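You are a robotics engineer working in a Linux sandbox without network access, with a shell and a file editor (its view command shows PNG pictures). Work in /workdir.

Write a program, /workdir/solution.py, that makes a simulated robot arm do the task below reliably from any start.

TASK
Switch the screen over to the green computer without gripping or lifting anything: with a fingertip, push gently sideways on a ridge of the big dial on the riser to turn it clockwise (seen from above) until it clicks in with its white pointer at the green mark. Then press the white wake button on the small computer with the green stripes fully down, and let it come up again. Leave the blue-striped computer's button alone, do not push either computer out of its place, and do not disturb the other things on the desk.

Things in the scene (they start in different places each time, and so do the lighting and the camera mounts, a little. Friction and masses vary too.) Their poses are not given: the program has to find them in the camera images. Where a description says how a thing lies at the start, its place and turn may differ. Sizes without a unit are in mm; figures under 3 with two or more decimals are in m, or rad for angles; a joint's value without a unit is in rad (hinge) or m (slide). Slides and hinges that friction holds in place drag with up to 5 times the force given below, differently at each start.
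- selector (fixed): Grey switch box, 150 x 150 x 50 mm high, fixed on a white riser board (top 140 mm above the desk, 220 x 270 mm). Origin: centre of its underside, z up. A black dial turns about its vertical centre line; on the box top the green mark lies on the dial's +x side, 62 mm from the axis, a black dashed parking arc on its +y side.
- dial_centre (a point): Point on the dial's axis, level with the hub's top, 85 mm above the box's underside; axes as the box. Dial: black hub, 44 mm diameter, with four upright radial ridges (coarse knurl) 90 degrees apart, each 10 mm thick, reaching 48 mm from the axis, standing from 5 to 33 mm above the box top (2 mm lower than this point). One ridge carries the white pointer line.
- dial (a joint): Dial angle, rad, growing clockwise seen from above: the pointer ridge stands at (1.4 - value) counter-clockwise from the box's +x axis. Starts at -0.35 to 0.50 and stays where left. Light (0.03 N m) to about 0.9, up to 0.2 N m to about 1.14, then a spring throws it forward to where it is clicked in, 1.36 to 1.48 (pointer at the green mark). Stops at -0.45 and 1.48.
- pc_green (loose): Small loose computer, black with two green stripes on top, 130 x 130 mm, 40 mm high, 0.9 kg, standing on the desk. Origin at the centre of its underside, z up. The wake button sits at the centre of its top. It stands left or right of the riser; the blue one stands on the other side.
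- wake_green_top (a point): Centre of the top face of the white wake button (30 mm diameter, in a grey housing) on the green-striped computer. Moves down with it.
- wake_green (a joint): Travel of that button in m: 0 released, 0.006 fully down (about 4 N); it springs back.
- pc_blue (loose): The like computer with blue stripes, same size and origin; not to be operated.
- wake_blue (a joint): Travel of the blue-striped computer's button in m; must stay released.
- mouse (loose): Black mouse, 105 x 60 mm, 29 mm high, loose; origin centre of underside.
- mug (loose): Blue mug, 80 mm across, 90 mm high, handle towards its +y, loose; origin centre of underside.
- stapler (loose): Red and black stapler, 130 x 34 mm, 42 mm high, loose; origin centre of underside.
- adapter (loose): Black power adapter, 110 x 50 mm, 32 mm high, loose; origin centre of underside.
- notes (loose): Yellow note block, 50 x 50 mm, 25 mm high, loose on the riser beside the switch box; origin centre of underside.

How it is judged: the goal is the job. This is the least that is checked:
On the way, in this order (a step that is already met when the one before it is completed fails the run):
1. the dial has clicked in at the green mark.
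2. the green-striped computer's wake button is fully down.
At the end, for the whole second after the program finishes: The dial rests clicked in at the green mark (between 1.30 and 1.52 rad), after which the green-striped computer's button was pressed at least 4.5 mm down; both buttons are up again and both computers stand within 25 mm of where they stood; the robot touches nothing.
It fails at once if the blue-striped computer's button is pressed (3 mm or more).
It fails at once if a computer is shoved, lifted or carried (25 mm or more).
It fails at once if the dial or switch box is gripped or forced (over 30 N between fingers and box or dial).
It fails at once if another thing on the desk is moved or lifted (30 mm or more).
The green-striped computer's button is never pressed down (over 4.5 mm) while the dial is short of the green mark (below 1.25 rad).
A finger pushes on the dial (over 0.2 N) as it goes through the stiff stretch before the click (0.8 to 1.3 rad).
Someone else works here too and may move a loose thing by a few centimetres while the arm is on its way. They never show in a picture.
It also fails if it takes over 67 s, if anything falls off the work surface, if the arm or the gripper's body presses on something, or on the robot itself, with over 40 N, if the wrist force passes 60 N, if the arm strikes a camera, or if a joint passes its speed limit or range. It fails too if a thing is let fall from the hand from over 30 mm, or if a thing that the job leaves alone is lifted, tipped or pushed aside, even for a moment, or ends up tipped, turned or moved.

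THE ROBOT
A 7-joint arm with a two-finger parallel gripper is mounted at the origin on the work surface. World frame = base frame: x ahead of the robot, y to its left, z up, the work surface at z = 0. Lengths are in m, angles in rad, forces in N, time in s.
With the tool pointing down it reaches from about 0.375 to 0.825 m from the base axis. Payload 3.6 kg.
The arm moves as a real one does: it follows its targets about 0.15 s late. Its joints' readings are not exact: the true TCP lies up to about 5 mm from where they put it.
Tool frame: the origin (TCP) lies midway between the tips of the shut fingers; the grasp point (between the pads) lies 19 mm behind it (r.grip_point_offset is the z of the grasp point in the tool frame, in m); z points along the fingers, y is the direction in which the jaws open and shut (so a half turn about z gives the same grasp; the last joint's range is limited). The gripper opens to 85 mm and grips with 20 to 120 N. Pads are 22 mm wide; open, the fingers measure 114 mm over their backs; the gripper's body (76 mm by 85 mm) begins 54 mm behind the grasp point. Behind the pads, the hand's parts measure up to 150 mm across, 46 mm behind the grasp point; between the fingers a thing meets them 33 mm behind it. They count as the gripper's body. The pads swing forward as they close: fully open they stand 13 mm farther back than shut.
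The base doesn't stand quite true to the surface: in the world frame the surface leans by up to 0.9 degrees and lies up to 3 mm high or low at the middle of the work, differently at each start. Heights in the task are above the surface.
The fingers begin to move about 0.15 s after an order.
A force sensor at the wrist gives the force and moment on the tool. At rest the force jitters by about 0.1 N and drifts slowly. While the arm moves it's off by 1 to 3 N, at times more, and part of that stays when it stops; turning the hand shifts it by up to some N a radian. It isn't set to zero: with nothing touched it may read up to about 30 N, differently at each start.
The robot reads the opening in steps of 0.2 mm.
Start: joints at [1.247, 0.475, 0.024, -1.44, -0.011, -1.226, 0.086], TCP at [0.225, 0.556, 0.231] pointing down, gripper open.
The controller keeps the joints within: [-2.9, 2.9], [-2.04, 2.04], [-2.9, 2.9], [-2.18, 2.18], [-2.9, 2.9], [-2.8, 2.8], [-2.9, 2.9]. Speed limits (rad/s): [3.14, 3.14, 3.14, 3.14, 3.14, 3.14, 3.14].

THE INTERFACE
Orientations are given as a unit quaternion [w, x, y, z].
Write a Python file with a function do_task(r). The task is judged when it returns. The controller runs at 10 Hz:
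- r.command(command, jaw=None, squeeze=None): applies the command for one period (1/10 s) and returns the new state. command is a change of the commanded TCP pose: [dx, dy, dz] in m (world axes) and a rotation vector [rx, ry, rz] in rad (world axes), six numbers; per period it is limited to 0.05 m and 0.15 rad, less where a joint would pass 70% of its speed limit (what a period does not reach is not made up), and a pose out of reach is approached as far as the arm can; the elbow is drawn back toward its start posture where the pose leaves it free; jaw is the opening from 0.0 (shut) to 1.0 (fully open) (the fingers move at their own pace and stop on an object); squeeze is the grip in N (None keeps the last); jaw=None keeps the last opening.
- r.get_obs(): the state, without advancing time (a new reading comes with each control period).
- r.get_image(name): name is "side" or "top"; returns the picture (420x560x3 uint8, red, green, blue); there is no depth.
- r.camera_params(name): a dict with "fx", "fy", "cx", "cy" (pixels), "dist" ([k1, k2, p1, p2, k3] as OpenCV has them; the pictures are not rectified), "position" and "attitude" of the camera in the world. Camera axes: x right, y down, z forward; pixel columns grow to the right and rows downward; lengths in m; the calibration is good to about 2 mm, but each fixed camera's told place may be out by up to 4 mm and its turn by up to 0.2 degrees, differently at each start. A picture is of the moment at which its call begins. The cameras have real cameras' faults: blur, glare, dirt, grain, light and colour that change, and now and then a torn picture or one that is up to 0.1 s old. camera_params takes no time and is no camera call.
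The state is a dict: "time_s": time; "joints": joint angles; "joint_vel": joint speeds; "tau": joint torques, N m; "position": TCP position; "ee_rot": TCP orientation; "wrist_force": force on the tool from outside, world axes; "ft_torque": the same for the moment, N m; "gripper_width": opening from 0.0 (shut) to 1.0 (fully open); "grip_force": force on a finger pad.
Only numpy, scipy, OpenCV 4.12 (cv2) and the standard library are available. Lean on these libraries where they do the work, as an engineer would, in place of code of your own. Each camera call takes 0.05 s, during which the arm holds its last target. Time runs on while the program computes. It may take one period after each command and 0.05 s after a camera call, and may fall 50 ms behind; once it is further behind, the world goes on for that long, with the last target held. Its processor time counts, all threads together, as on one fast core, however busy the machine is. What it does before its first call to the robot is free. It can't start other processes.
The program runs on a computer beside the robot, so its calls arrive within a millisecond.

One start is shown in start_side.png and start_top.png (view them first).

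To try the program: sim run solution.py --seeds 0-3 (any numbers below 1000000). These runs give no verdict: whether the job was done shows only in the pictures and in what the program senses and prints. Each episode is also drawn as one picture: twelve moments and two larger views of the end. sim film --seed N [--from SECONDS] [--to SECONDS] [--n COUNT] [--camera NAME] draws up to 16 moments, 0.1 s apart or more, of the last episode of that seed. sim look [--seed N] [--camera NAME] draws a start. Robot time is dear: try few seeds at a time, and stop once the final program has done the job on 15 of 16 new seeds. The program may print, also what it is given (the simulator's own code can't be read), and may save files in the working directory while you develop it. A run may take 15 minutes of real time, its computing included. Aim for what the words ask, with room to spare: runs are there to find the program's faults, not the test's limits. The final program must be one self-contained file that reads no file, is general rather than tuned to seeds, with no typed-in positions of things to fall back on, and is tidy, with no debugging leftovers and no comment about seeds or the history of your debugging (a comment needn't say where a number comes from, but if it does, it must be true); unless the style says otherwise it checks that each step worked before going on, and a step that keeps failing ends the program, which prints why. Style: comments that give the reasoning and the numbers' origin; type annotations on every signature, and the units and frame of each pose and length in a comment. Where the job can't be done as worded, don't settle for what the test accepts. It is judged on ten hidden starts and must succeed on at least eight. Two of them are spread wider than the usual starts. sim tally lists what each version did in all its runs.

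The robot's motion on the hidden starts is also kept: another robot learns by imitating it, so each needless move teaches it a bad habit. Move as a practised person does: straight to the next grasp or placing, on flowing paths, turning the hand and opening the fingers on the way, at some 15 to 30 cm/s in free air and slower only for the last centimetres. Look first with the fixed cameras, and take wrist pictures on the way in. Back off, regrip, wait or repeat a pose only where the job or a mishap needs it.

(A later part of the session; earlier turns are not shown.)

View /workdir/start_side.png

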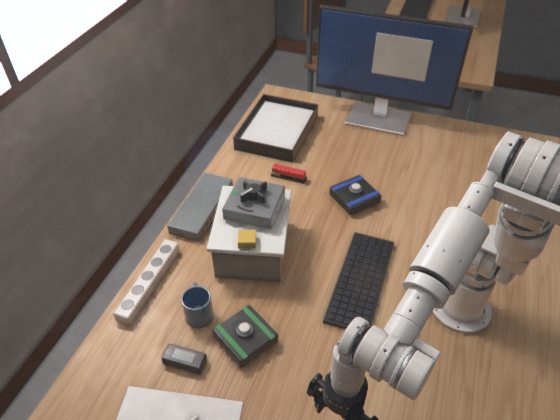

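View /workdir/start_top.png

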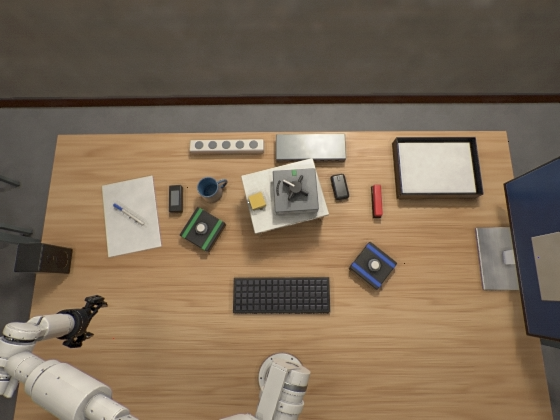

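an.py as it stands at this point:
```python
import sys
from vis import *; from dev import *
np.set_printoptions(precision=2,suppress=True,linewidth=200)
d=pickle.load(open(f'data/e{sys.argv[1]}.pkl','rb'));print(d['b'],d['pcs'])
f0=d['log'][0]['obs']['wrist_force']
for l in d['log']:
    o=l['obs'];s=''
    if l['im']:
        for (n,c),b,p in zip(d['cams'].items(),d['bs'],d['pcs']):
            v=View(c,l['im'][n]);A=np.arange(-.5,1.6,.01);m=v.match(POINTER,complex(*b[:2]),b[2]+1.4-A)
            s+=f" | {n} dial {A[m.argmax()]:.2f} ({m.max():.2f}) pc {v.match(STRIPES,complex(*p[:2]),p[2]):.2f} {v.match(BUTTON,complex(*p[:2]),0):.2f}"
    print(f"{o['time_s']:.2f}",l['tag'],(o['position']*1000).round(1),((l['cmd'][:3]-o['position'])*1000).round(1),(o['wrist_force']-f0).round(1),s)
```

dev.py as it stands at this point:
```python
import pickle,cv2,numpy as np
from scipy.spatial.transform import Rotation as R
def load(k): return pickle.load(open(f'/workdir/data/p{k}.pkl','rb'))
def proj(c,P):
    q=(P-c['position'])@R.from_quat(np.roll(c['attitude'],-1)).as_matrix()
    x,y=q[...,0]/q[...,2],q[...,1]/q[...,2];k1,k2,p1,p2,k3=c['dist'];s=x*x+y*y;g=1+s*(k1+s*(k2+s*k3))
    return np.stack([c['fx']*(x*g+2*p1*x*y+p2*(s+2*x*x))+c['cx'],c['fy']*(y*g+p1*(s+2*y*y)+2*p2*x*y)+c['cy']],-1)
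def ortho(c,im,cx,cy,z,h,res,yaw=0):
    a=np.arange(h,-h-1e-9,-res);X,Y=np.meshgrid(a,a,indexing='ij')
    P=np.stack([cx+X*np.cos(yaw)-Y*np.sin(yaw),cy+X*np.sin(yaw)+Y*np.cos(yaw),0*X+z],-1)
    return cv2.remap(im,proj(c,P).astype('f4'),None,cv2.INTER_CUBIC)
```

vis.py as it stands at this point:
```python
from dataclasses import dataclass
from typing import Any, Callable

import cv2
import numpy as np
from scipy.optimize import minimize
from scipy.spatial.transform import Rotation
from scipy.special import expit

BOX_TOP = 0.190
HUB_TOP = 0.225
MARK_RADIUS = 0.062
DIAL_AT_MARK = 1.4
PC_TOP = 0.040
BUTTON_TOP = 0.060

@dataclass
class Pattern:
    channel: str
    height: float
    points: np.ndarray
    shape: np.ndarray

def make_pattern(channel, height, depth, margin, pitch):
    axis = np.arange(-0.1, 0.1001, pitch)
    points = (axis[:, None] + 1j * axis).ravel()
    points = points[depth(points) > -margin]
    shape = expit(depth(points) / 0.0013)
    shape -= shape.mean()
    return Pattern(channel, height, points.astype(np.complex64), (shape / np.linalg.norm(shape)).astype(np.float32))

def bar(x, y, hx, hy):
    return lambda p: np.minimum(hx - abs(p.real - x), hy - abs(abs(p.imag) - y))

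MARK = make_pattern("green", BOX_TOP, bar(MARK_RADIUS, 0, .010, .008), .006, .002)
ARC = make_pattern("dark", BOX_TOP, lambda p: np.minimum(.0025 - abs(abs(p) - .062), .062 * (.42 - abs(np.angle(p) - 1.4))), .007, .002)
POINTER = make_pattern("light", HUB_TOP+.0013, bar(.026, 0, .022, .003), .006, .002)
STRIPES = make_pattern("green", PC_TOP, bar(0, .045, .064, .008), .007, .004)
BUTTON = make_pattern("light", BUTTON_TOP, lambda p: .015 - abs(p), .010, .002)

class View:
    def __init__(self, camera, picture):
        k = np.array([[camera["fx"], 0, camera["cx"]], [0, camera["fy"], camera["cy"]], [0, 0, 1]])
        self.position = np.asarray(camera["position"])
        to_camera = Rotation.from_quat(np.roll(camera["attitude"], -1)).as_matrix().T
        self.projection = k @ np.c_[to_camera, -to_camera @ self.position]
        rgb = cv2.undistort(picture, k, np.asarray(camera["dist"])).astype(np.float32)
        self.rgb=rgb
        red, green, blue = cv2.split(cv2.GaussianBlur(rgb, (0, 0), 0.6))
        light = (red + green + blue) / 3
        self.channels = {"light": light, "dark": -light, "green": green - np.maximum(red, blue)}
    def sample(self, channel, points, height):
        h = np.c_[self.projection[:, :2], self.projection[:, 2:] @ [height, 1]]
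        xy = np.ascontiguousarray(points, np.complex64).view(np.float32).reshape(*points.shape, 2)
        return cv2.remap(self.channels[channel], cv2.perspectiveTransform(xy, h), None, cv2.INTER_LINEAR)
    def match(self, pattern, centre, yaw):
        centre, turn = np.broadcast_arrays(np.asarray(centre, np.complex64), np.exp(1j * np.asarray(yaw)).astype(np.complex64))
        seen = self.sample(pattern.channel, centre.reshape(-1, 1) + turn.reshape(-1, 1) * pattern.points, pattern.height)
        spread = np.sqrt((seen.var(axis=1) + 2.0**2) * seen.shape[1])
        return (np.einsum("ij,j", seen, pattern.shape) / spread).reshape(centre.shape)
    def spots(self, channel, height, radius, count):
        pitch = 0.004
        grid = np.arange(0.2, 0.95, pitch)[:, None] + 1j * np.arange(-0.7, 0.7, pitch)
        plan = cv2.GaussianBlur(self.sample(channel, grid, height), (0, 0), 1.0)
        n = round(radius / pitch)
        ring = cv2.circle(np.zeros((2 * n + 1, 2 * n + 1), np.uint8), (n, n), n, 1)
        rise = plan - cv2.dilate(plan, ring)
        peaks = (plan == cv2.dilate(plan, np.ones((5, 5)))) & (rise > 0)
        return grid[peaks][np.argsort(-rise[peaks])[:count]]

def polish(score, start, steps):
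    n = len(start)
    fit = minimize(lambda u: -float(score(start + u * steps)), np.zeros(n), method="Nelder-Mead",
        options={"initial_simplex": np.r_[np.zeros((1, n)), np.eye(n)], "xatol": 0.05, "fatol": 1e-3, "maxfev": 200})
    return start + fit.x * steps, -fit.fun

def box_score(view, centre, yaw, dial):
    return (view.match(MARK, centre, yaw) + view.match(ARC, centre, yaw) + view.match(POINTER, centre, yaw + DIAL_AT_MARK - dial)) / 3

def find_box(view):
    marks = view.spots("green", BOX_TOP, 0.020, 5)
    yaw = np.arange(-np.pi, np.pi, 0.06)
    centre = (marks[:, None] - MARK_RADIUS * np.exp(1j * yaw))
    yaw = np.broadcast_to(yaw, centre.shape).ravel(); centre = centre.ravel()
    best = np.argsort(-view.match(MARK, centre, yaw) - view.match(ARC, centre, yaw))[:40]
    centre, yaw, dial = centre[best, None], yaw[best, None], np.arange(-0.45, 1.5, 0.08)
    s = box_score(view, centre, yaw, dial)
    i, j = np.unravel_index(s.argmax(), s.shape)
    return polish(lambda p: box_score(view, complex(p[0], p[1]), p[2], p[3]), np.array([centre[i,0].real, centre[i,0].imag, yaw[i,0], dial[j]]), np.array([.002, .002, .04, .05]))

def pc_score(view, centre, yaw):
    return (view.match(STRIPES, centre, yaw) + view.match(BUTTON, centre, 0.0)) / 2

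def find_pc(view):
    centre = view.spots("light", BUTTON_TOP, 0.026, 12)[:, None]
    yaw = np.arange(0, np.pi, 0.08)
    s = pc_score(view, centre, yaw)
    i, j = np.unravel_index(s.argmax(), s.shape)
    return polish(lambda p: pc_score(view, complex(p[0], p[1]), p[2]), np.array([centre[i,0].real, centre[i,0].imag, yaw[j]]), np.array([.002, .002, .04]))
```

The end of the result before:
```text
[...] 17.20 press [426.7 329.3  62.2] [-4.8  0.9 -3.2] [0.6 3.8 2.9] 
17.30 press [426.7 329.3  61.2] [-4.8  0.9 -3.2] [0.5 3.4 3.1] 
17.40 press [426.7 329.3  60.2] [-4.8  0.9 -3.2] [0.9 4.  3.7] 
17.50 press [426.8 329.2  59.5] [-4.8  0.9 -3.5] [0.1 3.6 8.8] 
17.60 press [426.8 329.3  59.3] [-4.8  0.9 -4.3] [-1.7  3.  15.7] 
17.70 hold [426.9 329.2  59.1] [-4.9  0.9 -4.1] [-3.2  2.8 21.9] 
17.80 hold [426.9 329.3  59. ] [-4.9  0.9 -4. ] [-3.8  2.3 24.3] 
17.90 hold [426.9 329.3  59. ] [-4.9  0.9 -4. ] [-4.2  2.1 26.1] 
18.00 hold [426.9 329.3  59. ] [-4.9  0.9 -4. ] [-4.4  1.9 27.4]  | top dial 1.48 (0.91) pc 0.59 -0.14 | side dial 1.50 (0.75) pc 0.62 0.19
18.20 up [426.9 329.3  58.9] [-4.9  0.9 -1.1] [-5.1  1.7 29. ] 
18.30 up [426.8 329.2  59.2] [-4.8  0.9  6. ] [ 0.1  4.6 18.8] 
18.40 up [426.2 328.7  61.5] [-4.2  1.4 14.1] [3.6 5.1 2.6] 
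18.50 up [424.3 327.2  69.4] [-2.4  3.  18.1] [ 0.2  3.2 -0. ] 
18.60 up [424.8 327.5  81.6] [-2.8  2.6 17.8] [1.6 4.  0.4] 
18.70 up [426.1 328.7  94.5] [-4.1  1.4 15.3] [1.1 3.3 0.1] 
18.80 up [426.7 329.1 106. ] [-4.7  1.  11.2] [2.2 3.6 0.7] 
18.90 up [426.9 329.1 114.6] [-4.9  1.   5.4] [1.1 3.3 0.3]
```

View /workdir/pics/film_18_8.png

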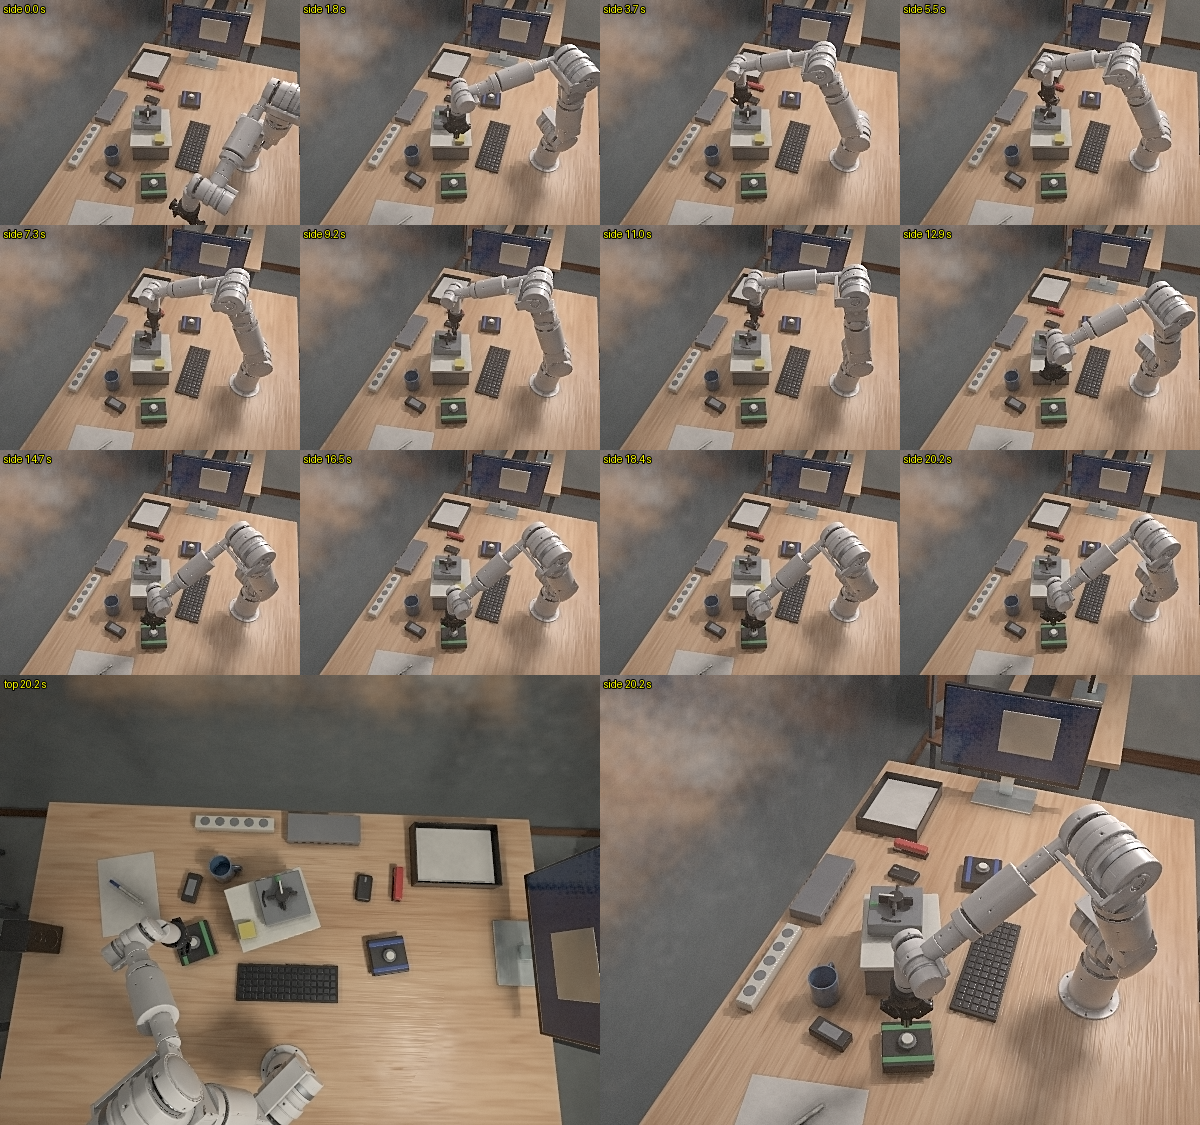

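```bash
cd /workdir; python3 an.py 1 | head -29 | cut -c1-70; python3 -c "
from dev import *
d=pickle.load(open('data/e1.pkl','rb'));L=[l for l in d['log'] if l['im']]
u=proj(d['cams']['side'],np.array([*d['b'][:2],.225])).astype(int)
T=[cv2.resize(l['im']['side'][u[1]-45:u[1]+30,u[0]-38:u[0]+38],None,fx=5,fy=5,interpolation=cv2.INTER_CUBIC) for l in L[:15]]
cv2.imwrite('/tmp/a.png',np.vstack([np.hstack(T[i:i+5]) for i in(0,5,10)])[...,::-1])"
```

View /tmp/a.png

```text
[ 0.57  0.02  0.29 -0.24] [array([0.42, 0.33, 0.39]), array([0.42, 0.3
0.20 go [220.5 557.  229.7] [ 0.  -0.   0.5] [0. 0. 0.] 
0.30 go [221.8 556.6 230.5] [-1.1  0.1  1.4] [-0.5  0.3  0.1] 
0.40 go [222.9 555.7 231.6] [-1.4 -0.1  3. ] [ 0.4  0.4 -0.3] 
0.50 go [223.5 554.8 234.2] [-0.2 -2.   4. ] [-0.1  0.1 -0.3] 
0.60 go [225.8 552.7 237.9] [ 1.3 -5.2  4.7] [-0.5  0.7 -0.8] 
0.70 go [229.9 548.9 243. ] [  3.2 -10.2   4.6] [-0.2  0.4  0. ] 
0.80 go [236.3 542.3 249.1] [  5.8 -16.5   4.1] [ 0.3  1.4 -0.4] 
0.90 go [244.9 530.8 254.6] [  9.5 -22.6   4.6] [ 0.9  1.5 -0.6] 
1.00 go [256.5 514.8 260.4] [ 13.6 -29.2   4.7] [-0.3 -1.3 -1. ] 
1.10 go [271.1 494.3 266.5] [ 18.  -36.    4.7] [-0.2  1.9  0. ] 
1.20 go [289.2 468.9 272.7] [ 22.  -42.5   4.4] [ 1.8  1.6 -0.4] 
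1.30 go [310.4 439.1 278.7] [ 25.4 -48.1   3.9] [2.1 1.9 0.3] 
1.40 go [334.4 405.3 284.4] [ 28.1 -52.6   3.1] [-1.7 -1.  -1. ] 
1.50 go [360.4 368.5 289.6] [ 29.9 -55.7   2.1] [-0.2 -2.   0.3] 
1.60 go [387.8 329.4 294. ] [ 30.7 -57.3   0.9] [ 1.1 -0.3  0.4] 
1.70 go [414.6 288.5 296.4] [ 31.7 -56.2   0.8] [-0.7  0.9 -0.8] 
1.80 go [440.5 247.4 300.1] [ 32.3 -53.4  -1.7] [2.3 1.5 2.2] 
1.90 go [466.5 208.6 302.4] [ 31.1 -50.2  -4.1] [ 2.1 -0.2 -0.7] 
2.00 go [491.5 171.9 303. ] [ 28.5 -45.8  -6. ] [ 1.2  0.8 -0.8] 
2.10 go [514.7 136.7 302.2] [ 24.9 -38.9  -7.9] [ 1.7  2.3 -2.7] 
2.20 go [535.8 102.8 300.4] [ 20.6 -29.1  -9.8] [ 2.4 -2.3  0.6] 
2.30 go [553.3  77.8 297.1] [ 16.9 -23.9 -11.4] [ 2.7 -0.3  1.1] 
2.40 go [568.5  56.2 292.6] [ 12.7 -18.1 -12.9] [ 3.4  1.1 -0.3] 
2.50 go [579.5  38.8 287. ] [ 10.  -12.7 -14.1] [ 2.6 -0.8 -0.8] 
2.60 go [588.8  24.9 280.6] [  6.9  -7.7 -15.2] [ 2.2 -0.4 -1.4] 
2.70 go [595.8  14.5 273.4] [  4.1  -3.4 -16.1] [ 2.2 -0.1 -0.1] 
2.80 go [601.1   7.6 265.5] [  1.5  -0.4 -16.4] [ 2.7 -1.2  0. ] 
2.90 go [606.5   4.7 257.6] [ -2.2   0.1 -16.7] [ 1.  -0.  -0.3]
```

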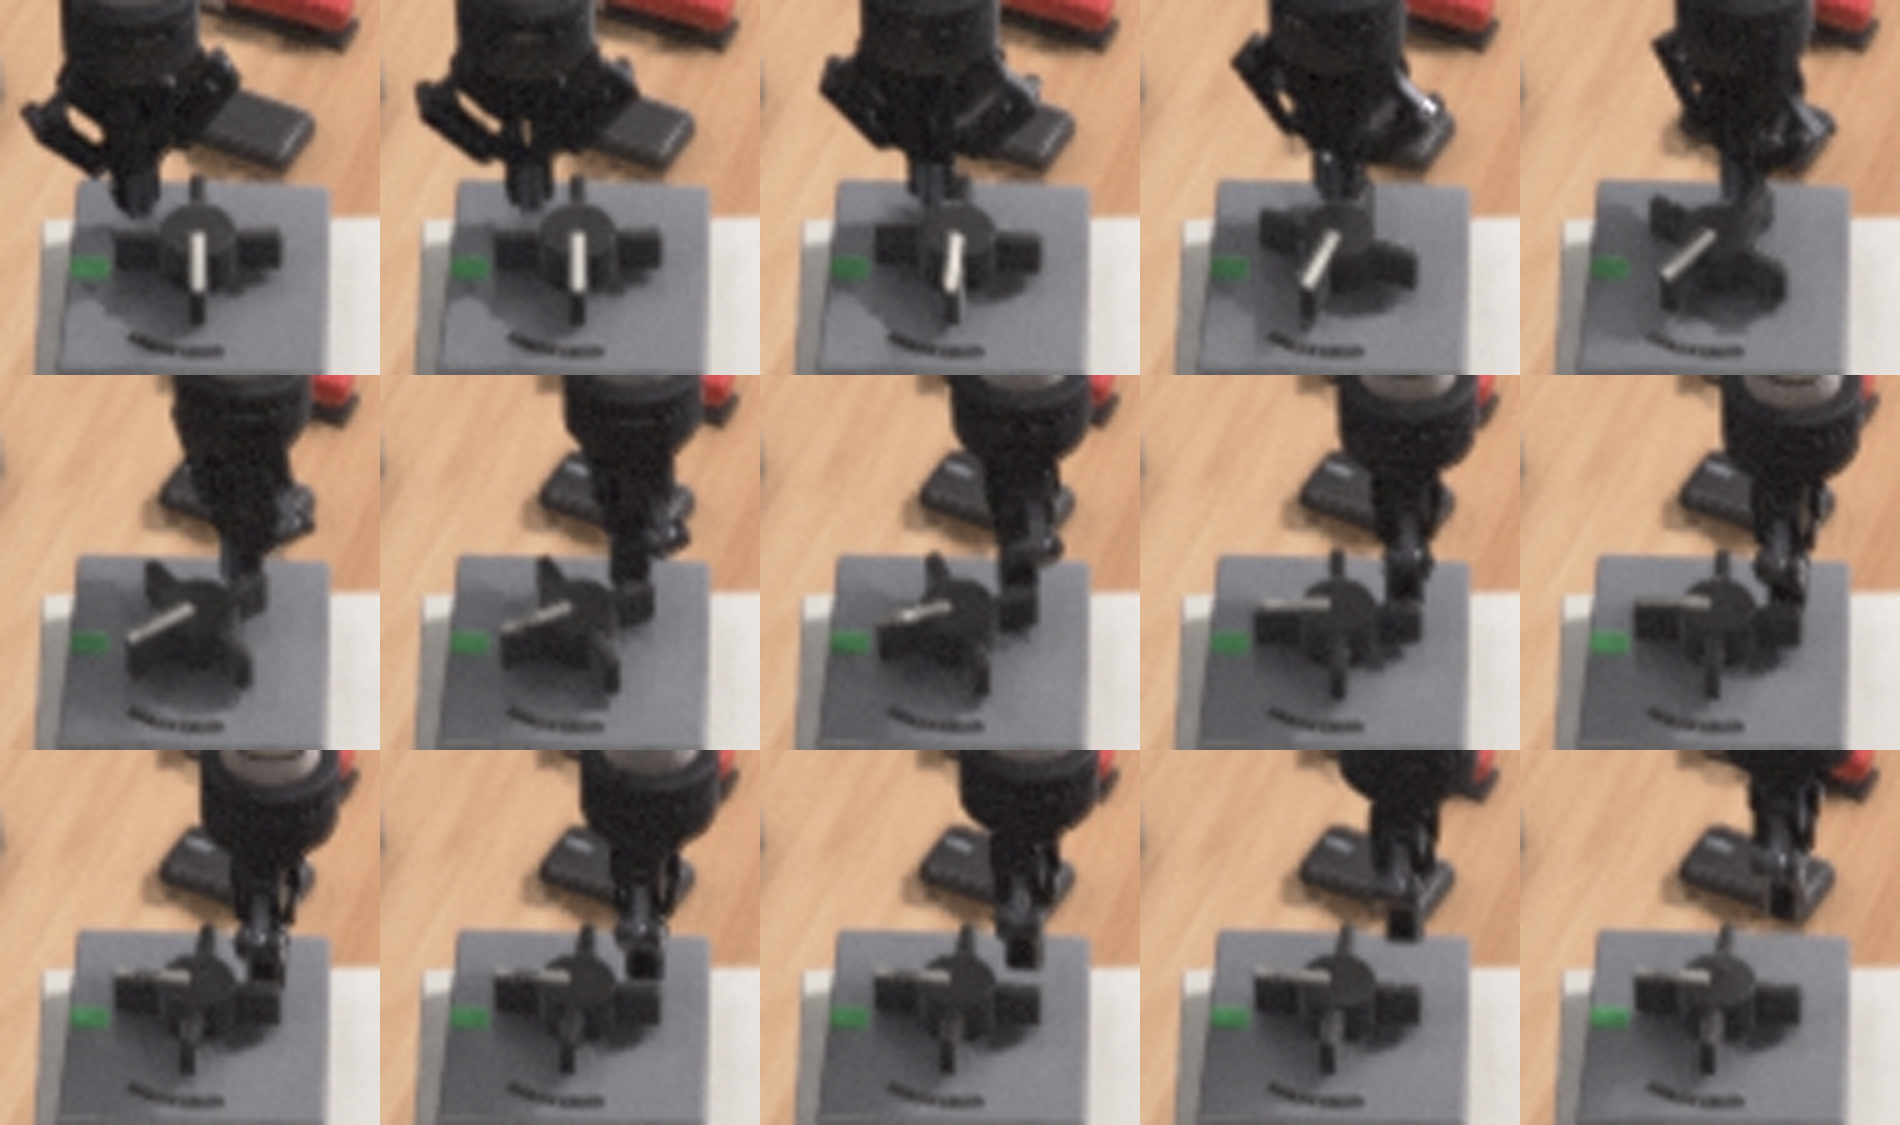

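```bash
cd /workdir; cat > solution.py <<'E'
"""Turn the selector dial to its green mark, then press the green computer's wake button.

Both jobs are done with the tips of the shut fingers, the tool pointing straight down.

Conventions: lengths in m, angles in rad, forces in N, times in s. Everything is in the
world frame unless a comment says otherwise. A horizontal position is a complex number
x + iy, so that turning it is a multiplication. A yaw is counter-clockwise from world +x.
A hand pose is [x, y, z, yaw]: the TCP, and the yaw of the tool's x axis.
"""

from collections.abc import Callable, Iterator
from dataclasses import dataclass
from typing import Any

import cv2
import numpy as np
from numpy.typing import ArrayLike
from scipy.interpolate import BPoly, make_interp_spline
from scipy.optimize import minimize
from scipy.spatial.transform import Rotation
from scipy.special import expit

# ---- The scene. Heights in m above the desk, from the task text unless noted. ----
BOX_TOP = 0.190  # riser 140 mm + box 50 mm
RIDGE_TOP = 0.223
POINTER_TOP = 0.2263  # the height at which the two cameras agree on the pointer's angle
PC_TOP = 0.040
BUTTON_TOP = 0.060  # the height at which the button fits the stripes best in pictures
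MARK_RADIUS = 0.062  # m from the dial's axis, on the box's +x axis
DIAL_AT_MARK = 1.4  # dial value with the pointer on the mark
DIAL_RANGE = (-0.45, 1.48)  # the dial's stops
DIAL_CLICKED = 1.30  # the spring takes over at 1.14, so a dial resting past this is in

# ---- Turning the dial. ----
# Ridge frame, m: origin on the dial's axis, x along the pushed ridge, y towards the finger.
# At x = 43 mm the 22 mm wide finger clears the hub by 10 mm and overlaps the ridge by 16 mm.
PUSH_SPOT = 0.043 + 0.0145j  # y: half a ridge plus about half the shut fingertips
ENTRY_SPOT = 0.043 + 0.031j  # 16 mm or more from both ridges and from the hub
PUSH_HEIGHT = 0.207  # TCP: as far above the box top as below the ridge top
PUSH_SKEW = 0.1  # rad the finger is turned, to bear on the ridge's tip for best leverage
DIAL_GOAL = 1.34  # well past the spring's take-over, yet 6 mm of travel short of the stop
DIAL_FORCE_LIMIT = 16.0  # the stiff stretch needs about 7 N at worst; 30 N is forbidden

# ---- Pressing the button (6 mm stroke, about 4 N). ----
PRESS_MARGIN = 0.014  # m above the button where feeling starts; covers camera and TCP error
TOUCH_FORCE = 1.2  # above the sensor's noise in slow motion, below the button's spring
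BOTTOM_FORCE = 8.0  # twice the spring: only something solid gives this
MIN_STROKE = 0.0048  # m; meeting the housing instead gives a sprung travel under 4 mm
# The board reaches about 0.22 m from the dial; the hand's wide side, 0.075 m from the TCP.
CRAMPED_DISTANCE = 0.32  # m from dial to button; nearer, the narrow side must face the riser

# ---- Motion. Speeds in m/s. ----
PERIOD = 0.1
FREE_SPEED = 0.28
DIAL_SPEED = 0.05  # between the ridges
STIFF_SPEED = 0.025  # through the dial's stiff stretch
FEEL_SPEED = 0.02  # the arm's lag then carries it less than a stroke past first touch
PRESS_SPEED = 0.006  # the arm gives only 1 mm per 7 N (measured), so meet the bottom slowly
ACCELERATION = 0.6  # m/s^2
YAW_SPEED = 1.2  # rad/s; the controller drops whatever exceeds 1.5
ARCH_HEIGHT = 0.33  # m, of the control points of a transfer; the path peaks near 0.30

GOOD_MATCH = 0.68  # mean correlation; a clear view of the real thing scores about 0.9
TRIES = 3
CAMERAS = ("top", "side")


class StepFailed(Exception):
    """A step that kept failing; the message says why."""


# ======================================== Vision ========================================


@dataclass(frozen=True)
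class Pattern:
    """A flat marking: sample points on and around it, and how strongly each should show."""

    channel: str
    height: float  # m above the desk
    points: np.ndarray  # complex, m, in the frame of the thing that carries the marking
    shape: np.ndarray  # zero mean, unit length


def make_pattern(channel: str, height: float, depth: Callable[[np.ndarray], np.ndarray],
                 margin: float, pitch: float = 0.002) -> Pattern:
    """Sample a marking every `pitch` m, out to `margin` m around it.

    `depth` gives how far (m) a point lies inside the marking's outline.
    """
    axis = np.arange(-0.1, 0.1001, pitch)
    points = (axis[:, None] + 1j * axis).ravel()
    points = points[depth(points) > -margin]
    shape = expit(depth(points) / 0.0013)  # edges softened as by the cameras' blur
    shape -= shape.mean()
    shape /= np.linalg.norm(shape)
    return Pattern(channel, height, points.astype(np.complex64), shape.astype(np.float32))


def bars(points: np.ndarray, centre: complex, half: complex) -> np.ndarray:
    """Depth (m) inside a rectangle of half sizes `half`, or its mirror image in the x axis."""
    return np.minimum(half.real - abs(points.real - centre.real),
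                      half.imag - abs(abs(points.imag) - centre.imag))


def parking_arc(points: np.ndarray) -> np.ndarray:
    """Depth (m) inside the black arc: 6 mm wide, spanning 0.9 rad; box frame."""
    return np.minimum(0.003 - abs(abs(points) - MARK_RADIUS),
                      MARK_RADIUS * (0.45 - abs(np.angle(points) - DIAL_AT_MARK)))


def ridges(points: np.ndarray) -> np.ndarray:
    """Depth (m) inside the outer part of the ridges left and right of the pointer's."""
    return bars(points, 0.040j, 0.005 + 0.008j)


# Outlines that the task text does not give were measured in rectified pictures.
MARK = make_pattern("green", BOX_TOP, lambda p: bars(p, MARK_RADIUS, 0.010 + 0.008j), 0.006)
ARC = make_pattern("dark", BOX_TOP, parking_arc, 0.007)
POINTER = make_pattern("light", POINTER_TOP, lambda p: bars(p, 0.026, 0.022 + 0.003j), 0.006)
STRIPES = make_pattern("green", PC_TOP, lambda p: bars(p, 0.045j, 0.064 + 0.008j), 0.007, 0.004)
BUTTON = make_pattern("light", BUTTON_TOP, lambda p: 0.015 - abs(p), 0.010)


class View:
    """One undistorted picture, which can be read out on any horizontal plane."""

    def __init__(self, r: Any, name: str) -> None:
        camera = r.camera_params(name)
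        lens = np.array([[camera["fx"], 0, camera["cx"]],
                         [0, camera["fy"], camera["cy"]],
                         [0, 0, 1]])
        to_camera = Rotation.from_quat(np.roll(camera["attitude"], -1)).as_matrix().T
        self.name = name
        self.projection = lens @ np.c_[to_camera, -to_camera @ np.asarray(camera["position"])]
        picture = cv2.undistort(r.get_image(name), lens, np.asarray(camera["dist"]))
        red, green, blue = cv2.split(cv2.GaussianBlur(picture.astype(np.float32), (0, 0), 0.6))
        light = (red + green + blue) / 3
        self.channels = {"light": light, "dark": -light, "green": green - np.maximum(red, blue)}

    def sample(self, channel: str, points: np.ndarray, height: float) -> np.ndarray:
        """A channel's values at a 2-D array of horizontal positions (m) at `height` (m)."""
        homography = np.c_[self.projection[:, :2], self.projection[:, 2:] @ [height, 1]]
        xy = np.ascontiguousarray(points, np.complex64).view(np.float32)
        pixels = cv2.perspectiveTransform(xy.reshape(*points.shape, 2), homography)
        return cv2.remap(self.channels[channel], pixels, None, cv2.INTER_LINEAR)

    def match(self, pattern: Pattern, origin: ArrayLike, yaw: ArrayLike) -> np.ndarray:
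        """Correlation with a pattern laid at each origin (m) and yaw; blind to lighting."""
        origin, turn = np.broadcast_arrays(np.complex64(origin),
                                           np.complex64(np.exp(1j * np.asarray(yaw))))
        points = origin.reshape(-1, 1) + turn.reshape(-1, 1) * pattern.points
        seen = self.sample(pattern.channel, points, pattern.height)
        # The floor of 2 grey levels keeps a blank patch from matching by chance.
        length = np.sqrt((seen.var(axis=1) + 2.0**2) * seen.shape[1])
        return (np.einsum("ij,j", seen, pattern.shape) / length).reshape(origin.shape)

    def spots(self, pattern: Pattern, radius: float, count: int) -> np.ndarray:
        """Positions (m) of the spots that stand out most from a ring of `radius` m."""
        pitch = 0.004
        grid = np.arange(0.15, 0.90, pitch)[:, None] + 1j * np.arange(-0.7, 0.7, pitch)  # reach
        plan = cv2.GaussianBlur(self.sample(pattern.channel, grid, pattern.height), (0, 0), 1.0)
        n = round(radius / pitch)
        ring = cv2.circle(np.zeros((2 * n + 1, 2 * n + 1), np.uint8), (n, n), n, 1)
        rise = plan - cv2.dilate(plan, ring)
        peaks = plan == cv2.dilate(plan, np.ones((5, 5), np.uint8))
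        return grid[peaks][np.argsort(-rise[peaks])[:count]]


@dataclass(frozen=True)
class Sighting:
    """A thing as one camera has it, if it stands at its nominal height."""

    centre: complex  # m
    angles: np.ndarray  # box: [yaw, dial value]; computer: [yaw]
    score: float


def best_fit(score: Callable[..., np.ndarray], *guesses: np.ndarray) -> Sighting:
    """Maximise score(centre, *angles), starting from the best of the broadcast guesses."""
    scores = score(*guesses)
    centre, *angles = (np.broadcast_to(g, scores.shape).flat[scores.argmax()] for g in guesses)
    start = np.array([centre.real, centre.imag, *angles])
    unit = np.array([0.002, 0.002] + [0.04] * len(angles))  # each under a pixel's worth

    def cost(step: np.ndarray) -> float:
        x, y, *turns = start + step * unit
        return -float(score(complex(x, y), *turns))

    simplex = np.vstack([np.zeros(len(start)), np.eye(len(start))])
    fit = minimize(cost, simplex[0], method="Nelder-Mead",
                   options={"initial_simplex": simplex, "xatol": 0.1, "fatol": 1e-3, "maxfev": 150})
    x, y, *angles = start + fit.x * unit
    return Sighting(complex(x, y), np.array(angles), -fit.fun)


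def sight_box(view: View) -> Sighting:
    """Find the switch box by its mark, arc and pointer, which show even under glare."""

    def print_score(centre: ArrayLike, yaw: ArrayLike) -> np.ndarray:
        return view.match(MARK, centre, yaw) + view.match(ARC, centre, yaw)

    def score(centre: ArrayLike, yaw: ArrayLike, dial: ArrayLike) -> np.ndarray:
        return (print_score(centre, yaw) + view.match(POINTER, centre, yaw + DIAL_AT_MARK - dial)) / 3

    # Each green spot and yaw implies an axis; only the likeliest are tried with a pointer.
    marks, yaws = np.meshgrid(view.spots(MARK, 0.020, 5), np.arange(-np.pi, np.pi, 0.06))
    centres, yaws = (marks - MARK_RADIUS * np.exp(1j * yaws)).ravel(), yaws.ravel()
    likely = np.argsort(-print_score(centres, yaws))[:40]
    return best_fit(score, centres[likely, None], yaws[likely, None], np.arange(*DIAL_RANGE, 0.08))


def sight_computer(view: View) -> Sighting:
    """Find the white button between green stripes; blue stripes score below zero."""

    def score(centre: ArrayLike, yaw: ArrayLike) -> np.ndarray:
        return (view.match(STRIPES, centre, yaw) + view.match(BUTTON, centre, 0.0)) / 2

    return best_fit(score, view.spots(BUTTON, 0.026, 12)[:, None], np.arange(0, np.pi, 0.1))


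@dataclass
class Thing:
    """A located thing. The box's centre is the dial's axis, the computer's its button."""

    centre: complex  # m
    lift: float  # m above its nominal height: the desk lies a little high or low
    angles: np.ndarray  # as in Sighting
    sightings: dict[str, Sighting]  # by camera; later pictures are compared with these


def locate(r: Any, views: list[View], sight: Callable[[View], Sighting], height: float,
           label: str) -> Thing:
    """Locate a thing at nominal `height` (m), with new pictures if these are in doubt."""
    for tries_left in reversed(range(TRIES)):
        good = {view.name: s for view in views if (s := sight(view)).score > GOOD_MATCH}
        centres = [s.centre for s in good.values()]
        # Calibration errors part the cameras by up to about 15 mm; more is a bad picture.
        if len(good) == 2 and abs(centres[0] - centres[1]) > 0.022:
            del good[min(good, key=lambda name: good[name].score)]
        if len(good) == 2 or (good and not tries_left):
            return triangulate(r, good, height)
        if tries_left:
            views = [View(r, name) for name in CAMERAS]
    raise StepFailed(f"cannot find the {label} in either camera")


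def triangulate(r: Any, sightings: dict[str, Sighting], height: float) -> Thing:
    """Least-squares meeting point of the lines of sight, held near `height` (m)."""
    rows, values = [[0.0, 0.0, 1.0]], [0.0]  # the nominal height is about as good as a ray
    for name, seen in sightings.items():
        eye = r.camera_params(name)["position"]
        slope = (complex(*eye[:2]) - seen.centre) / (eye[2] - height)
        weight = 1 / (1 + abs(slope) ** 2)  # a slanting ray spreads its error over the plane
        rows += [[weight, 0.0, -weight * slope.real], [0.0, weight, -weight * slope.imag]]
        values += [weight * seen.centre.real, weight * seen.centre.imag]
    x, y, lift = np.linalg.lstsq(np.array(rows), np.array(values), rcond=None)[0]
    clearest = max(sightings.values(), key=lambda seen: seen.score)
    return Thing(complex(x, y), lift, clearest.angles, sightings)


def read_dial(view: View, box: Thing) -> float | None:
    """The dial's value, or None if the pointer does not show clearly in this view."""
    # Using this camera's own sighting of the box cancels its calibration error.
    seen = box.sightings.get(view.name, box)
    values = np.arange(DIAL_RANGE[0] - 0.1, DIAL_RANGE[1] + 0.1, 0.01)
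    scores = view.match(POINTER, seen.centre, seen.angles[0] + DIAL_AT_MARK - values)
    return float(values[scores.argmax()]) if scores.max() > 0.6 else None


def follow_computer(r: Any, view: View, computer: Thing) -> None:
    """Update the computer's place if someone has moved it; a hidden one keeps its place."""
    before = computer.sightings.get(view.name, computer)
    now = sight_computer(view)
    # 4 mm is more than a partly hidden computer seems to move.
    if now.score < GOOD_MATCH or abs(now.centre - before.centre) < 0.004:
        return
    again = sight_computer(View(r, view.name))  # a torn picture can fake a move
    if again.score < GOOD_MATCH or abs(again.centre - now.centre) > 0.004:
        return
    shift = again.centre - before.centre
    computer.centre += shift
    computer.sightings = {name: Sighting(seen.centre + shift, again.angles, seen.score)
                          for name, seen in computer.sightings.items()}


# ======================================== Motion ========================================


def hand_pose(place: complex, z: float, yaw: float) -> np.ndarray:
    """[x, y, z, yaw] from a horizontal position (m), a height (m) and a yaw."""
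    return np.array([place.real, place.imag, z, yaw])


def at_height(pose: np.ndarray, z: float) -> np.ndarray:
    """The same hand pose at height `z` (m)."""
    return np.array([pose[0], pose[1], z, pose[3]])


def curve(speed: float, *controls: np.ndarray) -> np.ndarray:
    """A Bezier curve of hand poses, as path rows [x, y, z, yaw, top speed]."""
    poses = BPoly(np.array(controls)[:, None], [0, 1])(np.linspace(0, 1, 120))
    return np.c_[poses, np.full(len(poses), speed)]


def arch(start: np.ndarray, goal: np.ndarray) -> np.ndarray:
    """A path between hand poses that passes over the dial's height and ends straight down."""
    # A hand below the ridge tops must leave straight up; a higher one can set off at once.
    lead = 0.3 if start[2] > RIDGE_TOP else 0.0
    return curve(FREE_SPEED, start, at_height(start + lead * (goal - start), ARCH_HEIGHT),
                 at_height(goal, ARCH_HEIGHT), goal)


class Arm:
    """Drives the hand, fingers shut and pointing down, through absolute hand poses."""

    def __init__(self, r: Any) -> None:
        self.r = r
        state = r.get_obs()
        self.attitude = Rotation.from_quat(np.roll(state["ee_rot"], -1))  # as last commanded
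        tool_x = self.attitude.apply([1, 0, 0])
        self.pose = np.r_[state["position"], np.arctan2(tool_x[1], tool_x[0])]  # last target
        self.speed = 0.0
        self.trail = [self.pose[:3]] * 2  # the two targets before it, m
        self.trim = np.zeros(3)  # m, added to the next command

    @property
    def position(self) -> np.ndarray:
        """The TCP as the joints read it, m."""
        return np.array(self.r.get_obs()["position"])

    @property
    def force(self) -> np.ndarray:
        """The wrist force, N; it has an offset, so only its changes mean anything."""
        return np.array(self.r.get_obs()["wrist_force"])

    def step(self, pose: np.ndarray, free: bool = False) -> None:
        """Command a hand pose for one period; `free` says that nothing can be touching."""
        attitude = Rotation.from_euler("xz", [np.pi, pose[3]])
        move = pose[:3] - self.pose[:3]
        turn = (attitude * self.attitude.inv()).as_rotvec()
        self.r.command(np.r_[move + self.trim, turn], jaw=0.0)
        self.trail = [self.trail[1], self.pose[:3]]
        self.pose, self.attitude = pose, attitude
        self.speed = float(np.linalg.norm(move)) / PERIOD
        # Commands are relative, and the controller's target starts some mm from the reading.
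        # So trim out what the 0.15 s lag does not explain; mostly when slow, where that
        # lag matters least, and never in contact, where it would build up force.
        gain = 0.25 / (1 + (self.speed / 0.1) ** 2) if free else 0.0
        self.trim = gain * (np.mean(self.trail, axis=0) - self.position)

    def plan(self, path: np.ndarray, end_speed: float = 0.0) -> np.ndarray:
        """One hand pose per period along path rows, flowing on from the present speed."""
        path = path[np.r_[True, np.linalg.norm(np.diff(path[:, :3], axis=0), axis=1) > 1e-7]]
        moves = np.diff(path[:, :3], axis=0)
        lengths = np.linalg.norm(moves, axis=1)
        turning = np.abs(np.diff(path[:, 3])) / lengths + 1e-9  # rad/m
        speeds = np.r_[self.speed, np.minimum(path[1:, 4], YAW_SPEED / turning)]
        speeds[-1] = end_speed
        # v^2 may change by 2 a per metre: limit it forwards, then backwards.
        gain = 2 * ACCELERATION * np.r_[0, np.cumsum(lengths)]
        squares = np.minimum.accumulate(speeds**2 - gain) + gain
        squares = np.minimum.accumulate((squares + gain)[::-1])[::-1] - gain
        speeds = np.sqrt(np.maximum(squares, 1e-8))
        times = np.r_[0, np.cumsum(2 * lengths / (speeds[1:] + speeds[:-1]))]
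        ticks = np.linspace(0, times[-1], int(np.ceil(times[-1] / PERIOD)) + 1)[1:]
        return make_interp_spline(times, path[:, :4], k=1)(ticks)

    def travel(self, path: np.ndarray, end_speed: float = 0.0) -> None:
        """Follow path rows through free air."""
        for pose in self.plan(path, end_speed):
            self.step(pose, free=True)

    def ease_off(self) -> None:
        """Take the target back to where the hand is, so that the lag adds no more force."""
        self.step(np.r_[self.position, self.pose[3]])
        self.speed = 0.0


# ======================================= The job ========================================


class DialGrip:
    """Hand poses for pushing the ridge opposite the pointer.

    That ridge keeps the hand on the far side of the dial from the side camera, which can
    then see the pointer all the way round.
    """

    def __init__(self, box: Thing, value: float) -> None:
        self.box = box
        # Of the hand's two equivalent yaws, take the one that centres the last joint.
        middle = self.ridge_yaw((value + DIAL_GOAL) / 2)
        self.flip = np.pi * round((np.angle(box.centre) - middle) / np.pi)

    def ridge_yaw(self, value: float) -> float:
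        """The pushed ridge's direction at a dial value."""
        return self.box.angles[0] + DIAL_AT_MARK - value + np.pi

    def pose(self, value: float, spot: complex = PUSH_SPOT) -> np.ndarray:
        """The hand pose with the TCP at `spot` (m, ridge frame) at a dial value."""
        yaw = self.ridge_yaw(value)
        return hand_pose(self.box.centre + spot * np.exp(1j * yaw),
                         PUSH_HEIGHT + self.box.lift, yaw + self.flip - PUSH_SKEW)

    def value(self, tcp: np.ndarray) -> float:
        """The dial value that a TCP position (m) on the pushing circle stands for."""
        ridge = (complex(*tcp[:2]) - self.box.centre) / PUSH_SPOT
        return 0.5 - float(np.angle(ridge * np.exp(-1j * self.ridge_yaw(0.5))))  # about mid-turn


def turn_dial(r: Any, arm: Arm, box: Thing, value: float) -> None:
    """Dip the fingertip between two ridges and sweep the dial on from `value` to its click."""
    grip = DialGrip(box, value)
    entry = grip.pose(value, ENTRY_SPOT)
    above = at_height(entry, RIDGE_TOP + box.lift + 0.012)
    arm.travel(arch(arm.pose, above), DIAL_SPEED)

    # Down, rounding into the sweep. The sweep is planned past the stop and cut short below.
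    dip = curve(DIAL_SPEED, above, entry, entry, grip.pose(value))
    sweep = [np.r_[grip.pose(v), np.interp(v, [0.7, 0.95], [DIAL_SPEED, STIFF_SPEED])]
             for v in np.arange(value, DIAL_RANGE[1] + 0.1, 0.01)[1:]]
    unloaded = arm.force
    goal, looked = DIAL_GOAL, False
    for pose in arm.plan(np.vstack([dip, sweep])):
        arm.step(pose, free=pose[2] > entry[2] + 0.006)
        load = arm.force - unloaded
        # Sideways force is the dial's stop; upward force, a landing on top of something.
        if np.linalg.norm(load[:2]) > DIAL_FORCE_LIMIT or load[2] > 0.75 * DIAL_FORCE_LIMIT:
            arm.ease_off()
            break
        if pose[2] > entry[2] + 1e-4:
            continue
        # Camera and TCP errors can put the real dial 0.2 rad off the finger's reckoning.
        # One picture before the click measures this, and the sweep's end is moved to suit.
        reckoned = grip.value(arm.position)
        if not looked and max(0.7, value + 0.15) < reckoned < 0.95:
            seen = read_dial(View(r, "side"), box)
            if seen is not None and abs(seen - reckoned) < 0.3:
                goal, looked = DIAL_GOAL - (seen - reckoned), True
        if grip.value(pose) >= goal:
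            break


def lift_out(arm: Arm, box: Thing) -> np.ndarray:
    """A path up to the ridge tops, drifting 3 mm back so as not to rub the pushed ridge."""
    radial = complex(*arm.pose[:2]) - box.centre
    place = box.centre + radial * np.exp(0.003j / abs(radial))
    top = hand_pose(place, max(RIDGE_TOP - 0.001, arm.pose[2] + 0.005), arm.pose[3])
    return curve(FREE_SPEED, arm.pose, at_height(top, (arm.pose[2] + top[2]) / 2), top)


def hover_pose(box: Thing, computer: Thing, yaw: float) -> np.ndarray:
    """The hand pose just above the button, turned from `yaw` only if the riser is close."""
    to_box = box.centre - computer.centre
    if abs(to_box) < CRAMPED_DISTANCE:
        yaw = np.angle(to_box) + np.pi * round((yaw - np.angle(to_box)) / np.pi)
    # The last joint allows 2.9 rad either side of the arm's own direction.
    off_arm = yaw - np.angle(computer.centre)
    if abs(off_arm) > 2.6:
        yaw -= np.pi * np.sign(off_arm)
    return hand_pose(computer.centre, BUTTON_TOP + computer.lift + PRESS_MARGIN, yaw)


def approach_computer(r: Any, arm: Arm, box: Thing, computer: Thing) -> float | None:
    """Leave the dial and swing to 0.1 m above the button; return the dial's value as seen.

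    The hand is left moving down. By then the arm is off the dial and the button still shows
    under the hand, so one picture from each camera serves for both.
    """
    follow_computer(r, View(r, "top"), computer)
    out = lift_out(arm, box)
    path = np.vstack([out, arch(out[-1, :4], hover_pose(box, computer, arm.pose[3]))])
    poses = arm.plan(path, FEEL_SPEED)
    last = np.flatnonzero(poses[:, 2] > BUTTON_TOP + 0.1)[-1]
    looks = {last - 2: "top", last: "side"}  # apart, so that the motion hardly falters
    readings = []
    for index, pose in enumerate(poses[:last + 1]):
        arm.step(pose, free=pose[2] > RIDGE_TOP)
        if index in looks:
            view = View(r, looks[index])
            readings.append(read_dial(view, box))
            follow_computer(r, view, computer)
    return next((value for value in readings if value is not None), None)


def press_button(arm: Arm, box: Thing, computer: Thing) -> bool:
    """Come down on the button, press it home and lift off; tell if the full stroke was felt."""
    hover = hover_pose(box, computer, arm.pose[3])
    middle = (arm.pose[2] + hover[2]) / 2
    heading = arm.pose + np.r_[arm.pose[:3] - arm.trail[1], 0.0]
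    arm.travel(curve(FREE_SPEED, arm.pose, heading, at_height(hover, middle), hover), FEEL_SPEED)

    unloaded = [arm.force[2]]
    free_height, load, bottomed = arm.position[2], 0.0, False
    while not bottomed and arm.pose[2] > PC_TOP + computer.lift - 0.005:
        speed = PRESS_SPEED if load > TOUCH_FORCE else FEEL_SPEED
        arm.step(at_height(arm.pose, arm.pose[2] - speed * PERIOD))
        load = arm.force[2] - np.median(unloaded)
        if load < TOUCH_FORCE or len(unloaded) < 3:  # the first readings carry the braking
            unloaded.append(arm.force[2])
            free_height = arm.position[2]
        bottomed = load > BOTTOM_FORCE
    stroke = free_height - arm.position[2]

    arm.ease_off()
    arm.travel(curve(FREE_SPEED, arm.pose, at_height(arm.pose, hover[2] + 0.04)))
    return bottomed and stroke > MIN_STROKE


def switch_and_wake(r: Any) -> None:
    """The whole job; raises StepFailed if a step keeps failing."""
    views = [View(r, name) for name in CAMERAS]
    box = locate(r, views, sight_box, BOX_TOP, "switch box")
    computer = locate(r, views, sight_computer, PC_TOP, "green computer")
    arm = Arm(r)

    dial = box.angles[1]
    for _ in range(TRIES):
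        turn_dial(r, arm, box, dial)
        dial = approach_computer(r, arm, box, computer)
        if dial is None:
            dial = look_again(r, arm, box, computer)
        if dial > DIAL_CLICKED:
            break
    else:
        raise StepFailed(f"the dial does not click in: it rests at {dial:.2f} rad")

    for _ in range(TRIES):
        if press_button(arm, box, computer):
            return
        look_again(r, arm, box, computer)
    raise StepFailed("the wake button's full stroke was never felt")


def look_again(r: Any, arm: Arm, box: Thing, computer: Thing) -> float:
    """After a mishap, rise clear of the computer and find it anew; return the dial's value."""
    for rise in range(TRIES):
        # Each try goes 60 mm higher, which shifts what the arm hides and shades.
        arm.travel(curve(FREE_SPEED, arm.pose, at_height(arm.pose, 0.22 + 0.06 * rise)))
        views = [View(r, name) for name in CAMERAS]
        for view in views:
            follow_computer(r, view, computer)
        for view in views:
            if (value := read_dial(view, box)) is not None:
                return value
    raise StepFailed("cannot see the dial's pointer to confirm the click")


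def do_task(r: Any) -> None:
    """Entry point: do the job, or print why it had to be given up."""
    try:
        switch_and_wake(r)
    except StepFailed as failure:
        print(f"Stopped: {failure}")
    else:
        print("The dial is at the green mark and the green computer's button was pressed.")
E
cat > wrap.txt <<'E'

import pickle as _p, time as _t
_do=do_task
_ev=[]
def _spy(name,fmt):
    f=globals()[name]
    def g(*a,**k):
        o=f(*a,**k);_ev.append(f"{_R.get_obs()['time_s']:.1f} {name} {fmt(a,o)}");return o
    globals()[name]=g
_spy('read_dial',lambda a,o:f"{a[0].name} {o}")
_spy('sight_computer',lambda a,o:f"{a[0].name} {o.centre*1000:.1f} {o.score:.2f}")
_spy('triangulate',lambda a,o:f"{o.centre*1000:.1f} lift {o.lift*1000:.1f} {o.angles.round(2)}")
_spy('turn_dial',lambda a,o:"")
_spy('press_button',lambda a,o:o)
class _W:
    def __init__(s,r):s.r=r;s.log=[];s.ims=[]
    def __getattr__(s,n):return getattr(s.r,n)
    def command(s,c,**k):
        o=s.r.command(c,**k);s.log.append((np.array(c),o));return o
    def get_image(s,n):
        i=s.r.get_image(n);s.ims.append((n,s.r.get_obs()['time_s'],i));return i
def do_task(r):
    global _R
    _R=r;w=_W(r)
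    try:
        _do(w)
    finally:
        cams={n:r.camera_params(n) for n in CAMERAS}
        tag=f"{abs(hash(tuple(cams['top']['position'])))%10**6:06d}"
        print(tag,' | '.join(_ev))
        _p.dump(dict(log=w.log,ims=w.ims,cams=cams,ev=_ev),open(f'/workdir/data/r{tag}.pkl','wb'))
E
cat solution.py wrap.txt > logged.py; sim run logged.py --seeds 8-11
```

```text
seed 8: ran (11.65 s, 0.05 s of it while the program computed)
  peaks (forces smoothed over 0.04 s; joint_speed as a share of its limit): {'wrist_N': 16.93, 'joint_speed': 0.36}
  printed:
    The dial is at the green mark and the green computer's button was pressed.
    851218 0.1 triangulate 565.8+22.2j lift 0.5 [ 0.29 -0.24] | 0.1 sight_computer top 423.4+332.2j 0.93 | 0.1 sight_computer side 420.7+328.0j 0.95 | 0.1 triangulate 422.2+330.6j lift 0.9 [0.39] | 5.1 read_dial side 0.7500000000000011 | 6.0 turn_dial  | 6.0 sight_computer top 423.2+332.1j 0.93 | 7.6 read_dial top 1.4200000000000017 | 7.6 sight_computer top 422.9+331.6j 0.84 | 7.8 read_dial side 1.4500000000000017 | 7.8 sight_computer side 420.6+328.1j 0.95 | 10.3 press_button True
seed 9: ran (10.95 s, 0.05 s of it while the program computed)
  peaks (forces smoothed over 0.04 s; joint_speed as a share of its limit): {'wrist_N': 16.02, 'joint_speed': 0.46}
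  printed:
    The dial is at the green mark and the green computer's button was pressed.
    675439 0.1 triangulate 630.9-21.2j lift -1.9 [0.32 0.32] | 0.1 sight_computer top 531.0-272.5j 0.91 | 0.1 sight_computer side 526.8-260.5j 0.79 | 0.1 triangulate 530.5-270.7j lift -1.6 [-0.01] | 4.9 read_dial side 0.7300000000000011 | 5.8 turn_dial  | 5.8 sight_computer top 531.1-272.4j 0.92 | 7.1 read_dial top 1.4600000000000015 | 7.1 sight_computer top 531.3-272.7j 0.65 | 7.3 read_dial side 1.4300000000000017 | 7.3 sight_computer side 526.8-260.2j 0.78 | 9.7 press_button True
seed 10: ran (11.3 s)
  peaks (forces smoothed over 0.04 s; joint_speed as a share of its limit): {'wrist_N': 13.2, 'joint_speed': 0.33}
  printed:
    The dial is at the green mark and the green computer's button was pressed.
    538441 0.1 triangulate 569.2-46.9j lift -1.3 [-0.3   0.37] | 0.1 sight_computer top 403.7+430.5j 0.92 | 0.1 sight_computer side 401.5+432.6j 0.94 | 0.1 triangulate 402.8+431.5j lift -0.6 [0.3] | 4.7 read_dial side 0.7600000000000011 | 5.5 turn_dial  | 5.5 sight_computer top 403.6+430.9j 0.94 | 7.5 read_dial top 1.3900000000000017 | 7.5 sight_computer top 398.2+429.4j 0.70 | 7.6 sight_computer top 398.8+428.7j 0.70 | 7.8 read_dial side 1.3800000000000017 | 7.8 sight_computer side 401.2+432.6j 0.95 | 7.9 sight_computer side 401.3+432.6j 0.95 | 10.0 press_button True
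seed 11: ran (11.8 s)
  peaks (forces smoothed over 0.04 s; joint_speed as a share of its limit): {'wrist_N': 12.08, 'joint_speed': 0.36}
  printed:
    The dial is at the green mark and the green computer's button was pressed.
    531601 0.1 triangulate 478.6+26.0j lift -0.3 [-0.29 -0.21] | 0.1 sight_computer top 354.1+415.7j 0.94 | 0.1 sight_computer side 362.6+421.4j 0.90 | 0.1 triangulate 358.0+418.2j lift -1.1 [0.94] | 5.0 read_dial side 0.8200000000000012 | 5.7 turn_dial  | 5.7 sight_computer top 354.5+416.5j 0.94 | 7.5 read_dial top 1.3500000000000016 | 7.5 sight_computer top 349.9+411.8j 0.67 | 7.7 read_dial side 1.3400000000000016 | 7.7 sight_computer side 362.9+421.8j 0.95 | 10.5 press_button True
seed 8 drawn, picture: /workdir/pics/film_22_8.png
seed 9 drawn, picture: /workdir/pics/film_22_9.png
seed 10 drawn, picture: /workdir/pics/film_22_10.png
seed 11 drawn, picture: /workdir/pics/film_22_11.png
4 run
```

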